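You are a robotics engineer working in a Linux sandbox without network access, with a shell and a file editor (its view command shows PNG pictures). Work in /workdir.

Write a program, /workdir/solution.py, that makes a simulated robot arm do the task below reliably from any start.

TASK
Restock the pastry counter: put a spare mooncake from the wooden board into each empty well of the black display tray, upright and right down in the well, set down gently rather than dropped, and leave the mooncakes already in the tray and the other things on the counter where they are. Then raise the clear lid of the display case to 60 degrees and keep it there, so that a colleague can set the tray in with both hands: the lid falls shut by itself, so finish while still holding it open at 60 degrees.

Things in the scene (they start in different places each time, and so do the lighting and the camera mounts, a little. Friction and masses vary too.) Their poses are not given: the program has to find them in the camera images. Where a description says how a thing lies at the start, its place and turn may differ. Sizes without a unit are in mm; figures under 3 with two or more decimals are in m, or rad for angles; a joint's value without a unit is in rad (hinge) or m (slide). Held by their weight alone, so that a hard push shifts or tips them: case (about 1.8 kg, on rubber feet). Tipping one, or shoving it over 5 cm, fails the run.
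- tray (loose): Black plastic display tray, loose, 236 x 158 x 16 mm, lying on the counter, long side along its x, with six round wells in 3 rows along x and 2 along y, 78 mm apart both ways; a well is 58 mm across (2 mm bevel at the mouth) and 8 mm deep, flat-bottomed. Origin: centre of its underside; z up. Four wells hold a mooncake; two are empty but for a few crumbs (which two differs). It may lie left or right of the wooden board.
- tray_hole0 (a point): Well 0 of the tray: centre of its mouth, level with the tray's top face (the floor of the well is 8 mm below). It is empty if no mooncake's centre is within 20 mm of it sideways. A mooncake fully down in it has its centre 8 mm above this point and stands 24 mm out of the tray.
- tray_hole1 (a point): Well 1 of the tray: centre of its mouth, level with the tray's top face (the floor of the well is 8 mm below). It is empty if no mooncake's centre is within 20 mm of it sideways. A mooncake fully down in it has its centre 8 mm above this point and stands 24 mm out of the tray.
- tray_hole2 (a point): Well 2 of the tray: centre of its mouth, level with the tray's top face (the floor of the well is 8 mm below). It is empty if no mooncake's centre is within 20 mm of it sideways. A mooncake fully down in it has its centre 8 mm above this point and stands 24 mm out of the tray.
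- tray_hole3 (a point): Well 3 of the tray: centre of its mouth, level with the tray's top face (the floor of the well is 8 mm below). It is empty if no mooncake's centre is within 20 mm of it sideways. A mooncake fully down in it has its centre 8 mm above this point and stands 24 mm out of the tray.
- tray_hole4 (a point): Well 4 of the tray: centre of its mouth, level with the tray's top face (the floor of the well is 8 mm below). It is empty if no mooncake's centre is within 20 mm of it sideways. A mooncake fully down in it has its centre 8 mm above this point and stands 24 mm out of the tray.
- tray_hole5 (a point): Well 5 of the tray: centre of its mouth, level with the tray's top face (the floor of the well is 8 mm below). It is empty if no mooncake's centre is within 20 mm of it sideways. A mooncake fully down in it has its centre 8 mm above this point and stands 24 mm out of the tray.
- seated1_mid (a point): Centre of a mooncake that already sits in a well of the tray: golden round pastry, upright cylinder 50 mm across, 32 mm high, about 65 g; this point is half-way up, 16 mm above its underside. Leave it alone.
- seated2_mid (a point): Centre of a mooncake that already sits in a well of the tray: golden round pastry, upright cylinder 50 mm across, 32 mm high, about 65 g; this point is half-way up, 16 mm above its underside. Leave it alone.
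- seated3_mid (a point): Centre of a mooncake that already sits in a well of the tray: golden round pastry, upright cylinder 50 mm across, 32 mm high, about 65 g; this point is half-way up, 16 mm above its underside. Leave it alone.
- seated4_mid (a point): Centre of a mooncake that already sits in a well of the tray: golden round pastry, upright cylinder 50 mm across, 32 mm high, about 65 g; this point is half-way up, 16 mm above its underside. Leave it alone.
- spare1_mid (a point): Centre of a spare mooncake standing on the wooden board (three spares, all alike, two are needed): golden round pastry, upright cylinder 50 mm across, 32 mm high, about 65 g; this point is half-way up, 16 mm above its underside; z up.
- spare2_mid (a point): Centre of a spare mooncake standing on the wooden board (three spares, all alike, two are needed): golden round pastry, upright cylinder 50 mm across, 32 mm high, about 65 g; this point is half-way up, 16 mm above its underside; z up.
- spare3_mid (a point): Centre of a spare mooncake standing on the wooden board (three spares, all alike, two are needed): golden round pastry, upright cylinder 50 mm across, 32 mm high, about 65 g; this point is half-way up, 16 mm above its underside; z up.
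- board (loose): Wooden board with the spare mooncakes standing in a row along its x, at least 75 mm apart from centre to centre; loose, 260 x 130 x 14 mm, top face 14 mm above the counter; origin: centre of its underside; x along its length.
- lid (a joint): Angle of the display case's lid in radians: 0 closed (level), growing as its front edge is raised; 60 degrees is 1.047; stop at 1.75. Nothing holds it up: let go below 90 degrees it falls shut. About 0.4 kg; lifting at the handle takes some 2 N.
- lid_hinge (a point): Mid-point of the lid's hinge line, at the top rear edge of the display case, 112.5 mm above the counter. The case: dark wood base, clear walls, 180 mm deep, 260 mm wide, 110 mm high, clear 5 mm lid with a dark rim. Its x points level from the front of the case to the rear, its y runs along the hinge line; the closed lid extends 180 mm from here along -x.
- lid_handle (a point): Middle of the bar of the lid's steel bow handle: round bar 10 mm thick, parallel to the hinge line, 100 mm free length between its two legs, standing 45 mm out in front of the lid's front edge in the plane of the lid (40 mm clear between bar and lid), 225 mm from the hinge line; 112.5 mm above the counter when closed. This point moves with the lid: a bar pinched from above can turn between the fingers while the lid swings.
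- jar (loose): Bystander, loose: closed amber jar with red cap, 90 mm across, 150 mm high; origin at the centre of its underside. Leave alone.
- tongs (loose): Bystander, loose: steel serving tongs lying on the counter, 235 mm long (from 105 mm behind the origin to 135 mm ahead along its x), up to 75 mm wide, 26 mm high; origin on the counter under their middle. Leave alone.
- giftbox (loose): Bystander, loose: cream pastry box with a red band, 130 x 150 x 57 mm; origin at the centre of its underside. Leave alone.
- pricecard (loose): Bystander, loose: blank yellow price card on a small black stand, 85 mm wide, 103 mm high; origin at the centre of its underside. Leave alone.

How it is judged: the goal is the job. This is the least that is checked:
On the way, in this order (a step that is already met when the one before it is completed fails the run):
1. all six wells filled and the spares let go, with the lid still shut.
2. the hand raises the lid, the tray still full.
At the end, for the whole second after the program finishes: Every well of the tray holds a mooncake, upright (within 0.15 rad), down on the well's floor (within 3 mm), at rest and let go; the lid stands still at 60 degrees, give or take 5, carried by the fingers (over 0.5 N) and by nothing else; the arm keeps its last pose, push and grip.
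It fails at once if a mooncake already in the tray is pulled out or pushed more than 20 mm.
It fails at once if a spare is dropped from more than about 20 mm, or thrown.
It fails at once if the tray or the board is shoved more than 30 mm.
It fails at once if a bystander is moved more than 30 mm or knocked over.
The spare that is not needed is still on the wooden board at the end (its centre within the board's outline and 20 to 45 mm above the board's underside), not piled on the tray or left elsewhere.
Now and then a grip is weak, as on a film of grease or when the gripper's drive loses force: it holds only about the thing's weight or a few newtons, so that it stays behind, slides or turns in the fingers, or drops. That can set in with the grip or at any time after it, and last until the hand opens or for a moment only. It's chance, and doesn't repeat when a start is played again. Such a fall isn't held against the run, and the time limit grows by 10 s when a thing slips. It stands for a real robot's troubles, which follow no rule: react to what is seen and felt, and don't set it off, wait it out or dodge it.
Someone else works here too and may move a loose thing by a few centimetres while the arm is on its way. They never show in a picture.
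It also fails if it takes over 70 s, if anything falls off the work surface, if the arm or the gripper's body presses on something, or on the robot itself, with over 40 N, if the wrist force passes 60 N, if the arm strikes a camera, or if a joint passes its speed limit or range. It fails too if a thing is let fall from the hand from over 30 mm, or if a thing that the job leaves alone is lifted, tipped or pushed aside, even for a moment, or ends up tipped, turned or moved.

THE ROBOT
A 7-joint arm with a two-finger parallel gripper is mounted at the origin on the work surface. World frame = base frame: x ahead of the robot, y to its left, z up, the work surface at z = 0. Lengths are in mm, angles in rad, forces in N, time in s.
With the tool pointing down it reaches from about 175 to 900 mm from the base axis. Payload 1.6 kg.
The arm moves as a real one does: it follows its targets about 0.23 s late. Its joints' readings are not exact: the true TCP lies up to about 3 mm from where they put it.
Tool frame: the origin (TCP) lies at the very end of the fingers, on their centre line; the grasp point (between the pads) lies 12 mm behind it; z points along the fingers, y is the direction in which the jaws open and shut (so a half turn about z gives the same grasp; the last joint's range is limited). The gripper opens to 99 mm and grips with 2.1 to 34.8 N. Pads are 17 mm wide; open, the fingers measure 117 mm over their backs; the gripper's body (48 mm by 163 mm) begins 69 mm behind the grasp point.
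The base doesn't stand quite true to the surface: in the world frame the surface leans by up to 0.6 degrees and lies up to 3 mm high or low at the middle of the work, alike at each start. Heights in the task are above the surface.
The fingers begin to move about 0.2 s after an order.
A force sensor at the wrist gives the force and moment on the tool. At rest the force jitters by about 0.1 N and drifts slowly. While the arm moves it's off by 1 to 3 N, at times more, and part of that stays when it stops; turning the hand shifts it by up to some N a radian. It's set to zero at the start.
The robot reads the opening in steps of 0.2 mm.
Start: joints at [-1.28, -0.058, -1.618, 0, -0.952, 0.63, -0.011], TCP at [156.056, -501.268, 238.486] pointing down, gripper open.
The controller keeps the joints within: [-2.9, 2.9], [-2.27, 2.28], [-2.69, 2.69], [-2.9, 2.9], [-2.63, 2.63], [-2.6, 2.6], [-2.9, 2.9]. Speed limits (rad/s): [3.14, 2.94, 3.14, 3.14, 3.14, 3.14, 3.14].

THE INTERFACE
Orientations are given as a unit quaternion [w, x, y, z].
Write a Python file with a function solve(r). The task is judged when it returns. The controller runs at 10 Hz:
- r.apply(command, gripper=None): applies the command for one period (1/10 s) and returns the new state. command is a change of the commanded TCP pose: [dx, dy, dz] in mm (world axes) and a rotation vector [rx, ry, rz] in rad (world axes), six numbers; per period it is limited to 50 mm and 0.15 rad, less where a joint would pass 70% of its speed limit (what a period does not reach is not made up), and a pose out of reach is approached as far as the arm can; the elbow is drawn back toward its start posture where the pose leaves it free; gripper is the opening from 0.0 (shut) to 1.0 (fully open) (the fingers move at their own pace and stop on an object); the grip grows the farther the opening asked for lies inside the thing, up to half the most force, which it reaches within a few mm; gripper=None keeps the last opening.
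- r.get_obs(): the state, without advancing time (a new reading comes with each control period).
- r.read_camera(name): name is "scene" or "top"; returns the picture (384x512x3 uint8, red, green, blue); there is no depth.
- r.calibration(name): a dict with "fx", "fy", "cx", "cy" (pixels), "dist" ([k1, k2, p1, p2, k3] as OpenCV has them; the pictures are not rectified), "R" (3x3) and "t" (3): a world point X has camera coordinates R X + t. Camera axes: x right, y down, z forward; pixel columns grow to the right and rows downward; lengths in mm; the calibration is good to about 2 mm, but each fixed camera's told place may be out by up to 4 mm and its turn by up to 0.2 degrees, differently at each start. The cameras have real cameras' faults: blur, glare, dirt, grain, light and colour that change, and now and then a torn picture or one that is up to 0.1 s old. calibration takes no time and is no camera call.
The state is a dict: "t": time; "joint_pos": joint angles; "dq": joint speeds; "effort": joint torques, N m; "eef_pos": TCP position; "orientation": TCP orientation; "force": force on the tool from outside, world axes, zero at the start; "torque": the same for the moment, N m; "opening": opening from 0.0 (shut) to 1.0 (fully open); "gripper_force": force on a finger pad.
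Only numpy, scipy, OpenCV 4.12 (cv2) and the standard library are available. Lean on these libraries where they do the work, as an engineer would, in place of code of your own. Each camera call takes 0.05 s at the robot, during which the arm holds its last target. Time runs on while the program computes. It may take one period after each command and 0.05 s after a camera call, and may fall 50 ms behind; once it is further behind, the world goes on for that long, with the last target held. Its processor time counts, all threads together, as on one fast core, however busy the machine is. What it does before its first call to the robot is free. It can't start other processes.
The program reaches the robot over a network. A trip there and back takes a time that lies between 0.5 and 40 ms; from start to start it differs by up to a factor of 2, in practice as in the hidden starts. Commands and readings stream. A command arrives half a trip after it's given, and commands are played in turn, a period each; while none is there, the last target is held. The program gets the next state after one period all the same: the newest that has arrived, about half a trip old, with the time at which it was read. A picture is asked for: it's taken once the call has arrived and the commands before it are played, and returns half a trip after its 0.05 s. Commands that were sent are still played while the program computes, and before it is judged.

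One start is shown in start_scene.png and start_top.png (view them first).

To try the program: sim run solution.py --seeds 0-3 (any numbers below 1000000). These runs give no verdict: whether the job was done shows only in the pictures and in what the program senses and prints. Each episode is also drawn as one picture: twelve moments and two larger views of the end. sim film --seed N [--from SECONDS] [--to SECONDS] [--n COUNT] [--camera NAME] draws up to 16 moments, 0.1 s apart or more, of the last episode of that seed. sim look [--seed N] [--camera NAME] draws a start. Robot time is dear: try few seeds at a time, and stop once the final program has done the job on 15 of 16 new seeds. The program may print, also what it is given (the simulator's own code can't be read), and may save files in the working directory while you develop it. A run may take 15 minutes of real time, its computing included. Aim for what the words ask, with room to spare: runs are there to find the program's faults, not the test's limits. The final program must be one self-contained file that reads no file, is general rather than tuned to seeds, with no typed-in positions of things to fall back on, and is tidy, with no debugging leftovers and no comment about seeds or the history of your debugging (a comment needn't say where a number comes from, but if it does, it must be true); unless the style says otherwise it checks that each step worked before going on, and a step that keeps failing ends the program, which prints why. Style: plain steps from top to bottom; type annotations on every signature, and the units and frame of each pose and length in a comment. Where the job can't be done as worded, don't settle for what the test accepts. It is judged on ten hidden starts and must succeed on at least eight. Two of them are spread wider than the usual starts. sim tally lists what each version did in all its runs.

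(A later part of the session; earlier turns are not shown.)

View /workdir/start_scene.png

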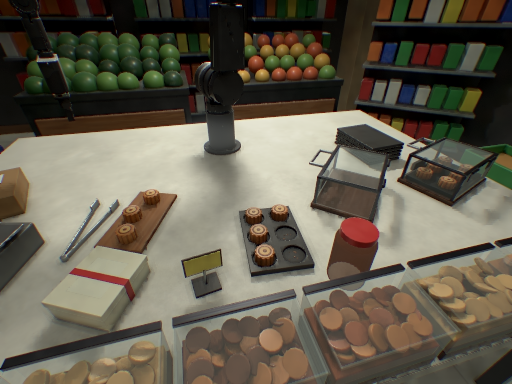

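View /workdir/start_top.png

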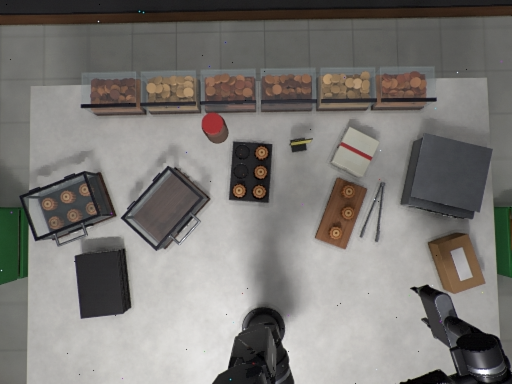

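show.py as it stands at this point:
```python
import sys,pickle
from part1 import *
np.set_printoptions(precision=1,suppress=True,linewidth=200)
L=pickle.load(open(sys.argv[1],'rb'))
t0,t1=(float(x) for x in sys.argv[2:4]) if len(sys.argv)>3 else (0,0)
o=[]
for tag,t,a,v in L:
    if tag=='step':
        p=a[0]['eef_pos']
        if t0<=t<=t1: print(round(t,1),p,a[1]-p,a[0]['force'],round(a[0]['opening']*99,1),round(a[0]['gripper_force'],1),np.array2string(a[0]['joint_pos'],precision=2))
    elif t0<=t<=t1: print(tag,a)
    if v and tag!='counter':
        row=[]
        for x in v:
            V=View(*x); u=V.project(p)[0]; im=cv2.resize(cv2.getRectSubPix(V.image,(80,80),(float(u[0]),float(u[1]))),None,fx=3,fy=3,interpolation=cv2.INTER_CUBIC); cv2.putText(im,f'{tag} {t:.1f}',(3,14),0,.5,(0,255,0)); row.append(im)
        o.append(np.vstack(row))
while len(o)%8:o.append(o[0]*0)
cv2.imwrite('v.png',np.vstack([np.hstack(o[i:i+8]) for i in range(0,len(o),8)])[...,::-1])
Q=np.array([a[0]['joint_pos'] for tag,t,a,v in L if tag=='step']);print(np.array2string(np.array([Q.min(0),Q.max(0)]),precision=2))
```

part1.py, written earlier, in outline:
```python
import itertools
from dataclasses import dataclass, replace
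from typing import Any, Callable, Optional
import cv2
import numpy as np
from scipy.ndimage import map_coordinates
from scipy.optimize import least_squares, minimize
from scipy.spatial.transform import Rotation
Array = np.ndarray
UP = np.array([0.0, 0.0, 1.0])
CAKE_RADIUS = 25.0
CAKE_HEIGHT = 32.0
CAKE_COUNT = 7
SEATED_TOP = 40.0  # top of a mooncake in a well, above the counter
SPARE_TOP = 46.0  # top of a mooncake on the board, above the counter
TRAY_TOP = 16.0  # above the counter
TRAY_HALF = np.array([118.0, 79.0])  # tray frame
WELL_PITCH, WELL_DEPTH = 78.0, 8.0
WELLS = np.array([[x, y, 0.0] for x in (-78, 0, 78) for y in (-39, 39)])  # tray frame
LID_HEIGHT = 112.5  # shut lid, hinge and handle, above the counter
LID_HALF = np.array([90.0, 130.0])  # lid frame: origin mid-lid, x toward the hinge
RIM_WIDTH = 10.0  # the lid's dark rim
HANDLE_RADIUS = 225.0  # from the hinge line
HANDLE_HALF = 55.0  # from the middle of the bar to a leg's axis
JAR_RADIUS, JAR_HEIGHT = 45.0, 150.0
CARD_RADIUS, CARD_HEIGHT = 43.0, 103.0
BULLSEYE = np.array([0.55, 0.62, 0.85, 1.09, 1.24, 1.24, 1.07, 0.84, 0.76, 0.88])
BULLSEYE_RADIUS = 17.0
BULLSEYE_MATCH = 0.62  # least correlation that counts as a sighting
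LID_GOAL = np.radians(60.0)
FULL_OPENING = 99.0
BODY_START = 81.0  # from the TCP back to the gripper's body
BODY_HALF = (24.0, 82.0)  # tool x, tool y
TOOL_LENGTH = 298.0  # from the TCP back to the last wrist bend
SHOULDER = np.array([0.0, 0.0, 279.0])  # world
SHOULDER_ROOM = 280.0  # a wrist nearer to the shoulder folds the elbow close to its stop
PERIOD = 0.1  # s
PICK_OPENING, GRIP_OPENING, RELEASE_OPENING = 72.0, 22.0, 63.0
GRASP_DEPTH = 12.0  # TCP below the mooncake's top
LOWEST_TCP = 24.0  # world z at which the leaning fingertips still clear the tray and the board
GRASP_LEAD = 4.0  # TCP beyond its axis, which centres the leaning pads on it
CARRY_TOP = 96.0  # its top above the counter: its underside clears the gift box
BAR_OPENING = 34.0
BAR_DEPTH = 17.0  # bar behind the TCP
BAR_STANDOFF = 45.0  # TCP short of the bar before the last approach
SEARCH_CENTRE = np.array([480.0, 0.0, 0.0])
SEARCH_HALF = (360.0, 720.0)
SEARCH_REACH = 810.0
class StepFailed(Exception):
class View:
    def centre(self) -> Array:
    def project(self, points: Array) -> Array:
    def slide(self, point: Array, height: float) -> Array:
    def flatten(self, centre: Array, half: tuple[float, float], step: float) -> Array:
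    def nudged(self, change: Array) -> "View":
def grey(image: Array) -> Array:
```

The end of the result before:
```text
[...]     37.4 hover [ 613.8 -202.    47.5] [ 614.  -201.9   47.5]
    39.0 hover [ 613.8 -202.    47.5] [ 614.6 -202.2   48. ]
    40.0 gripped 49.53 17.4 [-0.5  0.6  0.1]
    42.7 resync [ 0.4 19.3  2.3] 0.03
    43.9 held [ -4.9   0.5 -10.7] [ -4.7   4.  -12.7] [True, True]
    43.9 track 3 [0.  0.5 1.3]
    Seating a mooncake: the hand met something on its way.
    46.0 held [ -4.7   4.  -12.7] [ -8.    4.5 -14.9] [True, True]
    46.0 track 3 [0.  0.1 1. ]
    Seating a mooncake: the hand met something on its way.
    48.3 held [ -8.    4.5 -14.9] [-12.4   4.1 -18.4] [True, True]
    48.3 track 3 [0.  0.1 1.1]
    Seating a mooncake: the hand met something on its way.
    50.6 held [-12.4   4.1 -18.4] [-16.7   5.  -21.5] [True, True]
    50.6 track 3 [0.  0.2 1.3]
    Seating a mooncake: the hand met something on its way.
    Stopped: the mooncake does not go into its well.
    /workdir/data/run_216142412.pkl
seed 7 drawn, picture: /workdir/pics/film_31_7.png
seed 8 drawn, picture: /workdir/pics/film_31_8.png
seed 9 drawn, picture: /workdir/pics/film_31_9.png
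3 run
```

```bash
cd /workdir; python3 show.py data/run_216211421.pkl 24.3 25.6;python3 show.py data/run_216211421.pkl 41.4 42.6;  cp v.png v2.png; python3 show.py data/run_216142412.pkl 43.9 45.6; cat > cnt.py <<'E'
import sys,pickle
from part1 import *
o=[]
for f,t in zip(sys.argv[1::4],zip(*[map(float,sys.argv[i::4]) for i in(2,3,4)])):
    L=pickle.load(open(f,'rb')); l=min((l for l in L if l[3]),key=lambda l:abs(l[1]-t[0])); row=[]
    for x in l[3]:
        V=View(*x);u=V.project(np.array([t[1],t[2],30.]))[0]; row.append(cv2.resize(cv2.getRectSubPix(V.image,(80,80),tuple(map(float,u))),None,fx=5,fy=5,interpolation=cv2.INTER_CUBIC))
    o.append(np.vstack(row))
cv2.imwrite('v3.png',np.hstack(o)[...,::-1])
E
python3 cnt.py data/run_216211421.pkl 11.1 475 -200 data/run_216211421.pkl 19.3 475 -200 data/run_216211421.pkl 36.5 475 -200 data/run_216142412.pkl 11.6 560 0 data/run_216142412.pkl 19.4 560 0
```

View /workdir/v3.png

```text
24.3 [ 480.7 -201.3   24.1] [-0.   0.1 -0.1] [-1.   0.5 -0.4] 72.0 0.0 [-0.52 -0.41 -2.55  0.42 -0.46 -0.17 -0.54]
24.4 [ 480.7 -201.3   24. ] [-0.   0.1 -0. ] [-0.9  0.5 -0.5] 64.6 0.0 [-0.52 -0.41 -2.55  0.42 -0.46 -0.17 -0.54]
24.5 [ 480.7 -201.3   24.1] [-0.1  0.1 -0.1] [-1.   0.3 -0.5] 49.5 17.4 [-0.52 -0.41 -2.55  0.42 -0.46 -0.17 -0.54]
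24.6 [ 480.7 -201.4   24.1] [-0.1  0.2 -0.1] [-1.   0.4 -0.5] 49.5 17.4 [-0.52 -0.41 -2.55  0.42 -0.46 -0.17 -0.54]
gripped (49.527966101694915, 17.39996463060379, array([-1. ,  0.4, -0.5]))
24.7 [ 480.7 -201.3   24.1] [-0.   0.1  3.4] [-0.9  0.5 -0.4] 49.7 5.6 [-0.52 -0.41 -2.55  0.42 -0.46 -0.17 -0.54]
24.8 [ 480.4 -201.2   23.9] [ 0.3 -0.  12.3] [-0.8  0.4 -0.3] 49.8 3.1 [-0.52 -0.41 -2.55  0.42 -0.47 -0.17 -0.53]
24.9 [ 479.1 -200.6   25.1] [ 1.5 -0.6 23.2] [-0.5  0.5 -1.1] 49.8 3.1 [-0.52 -0.41 -2.55  0.41 -0.48 -0.18 -0.52]
25.0 [ 479.4 -200.7   31.6] [ 1.2 -0.5 29.9] [-1.2 -0.2 -1.6] 49.7 3.1 [-0.52 -0.43 -2.54  0.38 -0.5  -0.18 -0.49]
25.1 [ 480.2 -200.9   41.9] [ 0.4 -0.3 31.6] [-1.5  0.5 -1.1] 33.8 0.0 [-0.52 -0.45 -2.53  0.34 -0.54 -0.19 -0.45]
25.2 [ 481.  -201.2   54.1] [-0.3 -0.  19.4] [-0.3 -0.4 -0.7] 23.4 0.0 [-0.51 -0.48 -2.52  0.3  -0.57 -0.19 -0.41]
25.3 [ 481.9 -201.9   65.8] [-1.3  0.7 13.5] [-0.1  0.7  0.3] 22.1 0.0 [-0.51 -0.5  -2.51  0.28 -0.6  -0.18 -0.37]
25.4 [ 481.7 -201.8   72.1] [-1.1  0.6 18.1] [-0.4 -0.4  0.2] 29.5 0.0 [-0.51 -0.51 -2.5   0.26 -0.61 -0.18 -0.35]
25.5 [ 480.3 -201.    75.9] [ 0.4 -0.2 20.1] [-0.5  0.8 -0.1] 53.4 0.0 [-0.51 -0.53 -2.49  0.24 -0.63 -0.18 -0.34]
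[[-1.28 -1.09 -2.58  0.   -1.33 -0.25 -1.19]
 [-0.02 -0.06 -1.62  0.87 -0.4   0.63 -0.01]]
41.5 [454.2 -39.7  35.5] [-0.1  0.1 -0.1] [-1.1  0.  -0.3] 64.6 0.0 [-0.18 -0.62 -2.58  0.15 -0.73 -0.15 -0.23]
41.6 [454.3 -39.7  35.5] [-0.2  0.1 -0.1] [-1.5  0.1  0.3] 49.5 17.4 [-0.18 -0.62 -2.58  0.15 -0.73 -0.15 -0.23]
41.7 [454.3 -39.7  35.5] [-0.2  0.2 -0.1] [-1.6  0.4  0.8] 49.5 17.4 [-0.18 -0.62 -2.58  0.15 -0.73 -0.15 -0.23]
gripped (49.527966101694915, 17.400565445423126, array([-1.6,  0.4,  0.8]))
41.8 [454.3 -39.7  35.5] [-0.2  0.1  3.5] [-0.8  0.   0.3] 49.5 13.0 [-0.18 -0.62 -2.58  0.15 -0.73 -0.15 -0.23]
41.9 [453.8 -39.5  35.4] [ 0.3 -0.  12.7] [-0.7 -0.1 -0.8] 49.7 5.9 [-0.18 -0.62 -2.58  0.15 -0.73 -0.15 -0.23]
42.0 [452.7 -39.3  37. ] [ 1.4 -0.3 22.7] [-1.3  0.7 -1.5] 49.7 5.8 [-0.18 -0.63 -2.57  0.14 -0.74 -0.15 -0.23]
42.1 [453.  -39.8  43.7] [ 1.1  0.2 27.7] [-0.9  0.2 -1.5] 49.5 5.8 [-0.18 -0.64 -2.57  0.14 -0.75 -0.14 -0.22]
42.2 [454.2 -39.9  54.4] [-0.   0.4 26. ] [-1.2 -0.3 -0.3] 33.8 0.0 [-0.18 -0.67 -2.56  0.13 -0.77 -0.13 -0.21]
42.3 [455.2 -40.   66. ] [-1.1  0.4 14.4] [-1.6 -0.1  0.5] 23.4 0.0 [-0.18 -0.69 -2.55  0.13 -0.79 -0.12 -0.21]
42.4 [455.9 -40.   75.3] [-1.8  0.4  9.1] [-1.1 -0.3  0.2] 22.1 0.0 [-0.18 -0.7  -2.54  0.12 -0.81 -0.11 -0.2 ]
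42.5 [455.2 -39.8  79.4] [-1.1  0.2 12.5] [-1.3  0.7 -1. ] 29.5 0.0 [-0.18 -0.71 -2.53  0.12 -0.82 -0.11 -0.2 ]
42.6 [453.8 -39.6  82. ] [ 0.3 -0.  14. ] [-1.   0.2 -0.8] 53.4 0.0 [-0.17 -0.72 -2.53  0.12 -0.82 -0.1  -0.19]
[[-1.28 -1.09 -2.58  0.   -1.33 -0.25 -1.19]
 [-0.02 -0.06 -1.62  0.87 -0.4   0.63 -0.01]]
44.4 [594.1   0.7  86.3] [-0.2 -1.  -2.5] [-0.5  0.4 -0.9] 49.5 17.4 [ 0.32 -0.17 -2.27 -0.88 -0.57  0.08  1.38]
44.5 [594.2   0.7  86.1] [-0.4 -1.5 -8.3] [-0.3  0.  -0.8] 49.5 17.4 [ 0.32 -0.17 -2.27 -0.88 -0.57  0.08  1.38]
44.6 [594.8   0.5  84.7] [ -1.   -2.  -15.2] [-0.   0.3 -0.1] 49.5 17.4 [ 0.32 -0.16 -2.27 -0.88 -0.57  0.08  1.39]
44.7 [594.9   0.6  79.9] [ -1.1  -3.  -19.4] [-0.4 -0.  -1.5] 49.5 17.4 [ 0.32 -0.15 -2.27 -0.9  -0.57  0.07  1.4 ]
44.8 [598.9   1.9  77.6] [ -5.2  -5.  -25.3] [-3.6  2.7 23.5] 49.5 17.6 [ 0.32 -0.14 -2.27 -0.92 -0.56  0.07  1.43]
44.9 [602.7   3.3  74.2] [-3.7 -0.7 11.4] [-2.9  4.8 35.6] 50.5 18.5 [ 0.32 -0.13 -2.27 -0.95 -0.55  0.06  1.45]
45.0 [602.7   3.8  72.5] [-3.7 -1.2 13. ] [-1.   4.  16.6] 51.2 17.9 [ 0.32 -0.12 -2.27 -0.94 -0.55  0.06  1.45]
45.1 [597.6   1.2  74.4] [ 1.4  1.4 11.2] [-0.8 -0.5 -1.4] 51.2 17.0 [ 0.32 -0.13 -2.27 -0.91 -0.57  0.07  1.42]
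45.2 [598.2   2.1  79.9] [0.8 0.5 5.7] [-0.6  0.1  0.1] 51.2 17.0 [ 0.32 -0.14 -2.26 -0.9  -0.57  0.07  1.4 ]
45.3 [599.1   2.9  83.6] [-0.1 -0.4  2. ] [-0.2  0.3 -0.4] 51.2 17.0 [ 0.32 -0.14 -2.25 -0.89 -0.58  0.07  1.39]
45.4 [599.    3.1  84.5] [-0.  -0.5  1.1] [-0.1  0.4 -0.5] 51.2 17.0 [ 0.32 -0.14 -2.25 -0.88 -0.58  0.07  1.39]
45.5 [598.7   2.9  84.5] [ 0.3  0.1 -0.1] [-0.2  0.2 -0.7] 51.2 17.0 [ 0.32 -0.14 -2.25 -0.88 -0.58  0.07  1.39]
[[-1.28 -1.09 -2.59 -0.98 -1.38 -0.23 -1.01]
 [ 0.44  0.   -1.62  0.79 -0.42  0.63  1.5 ]]
```

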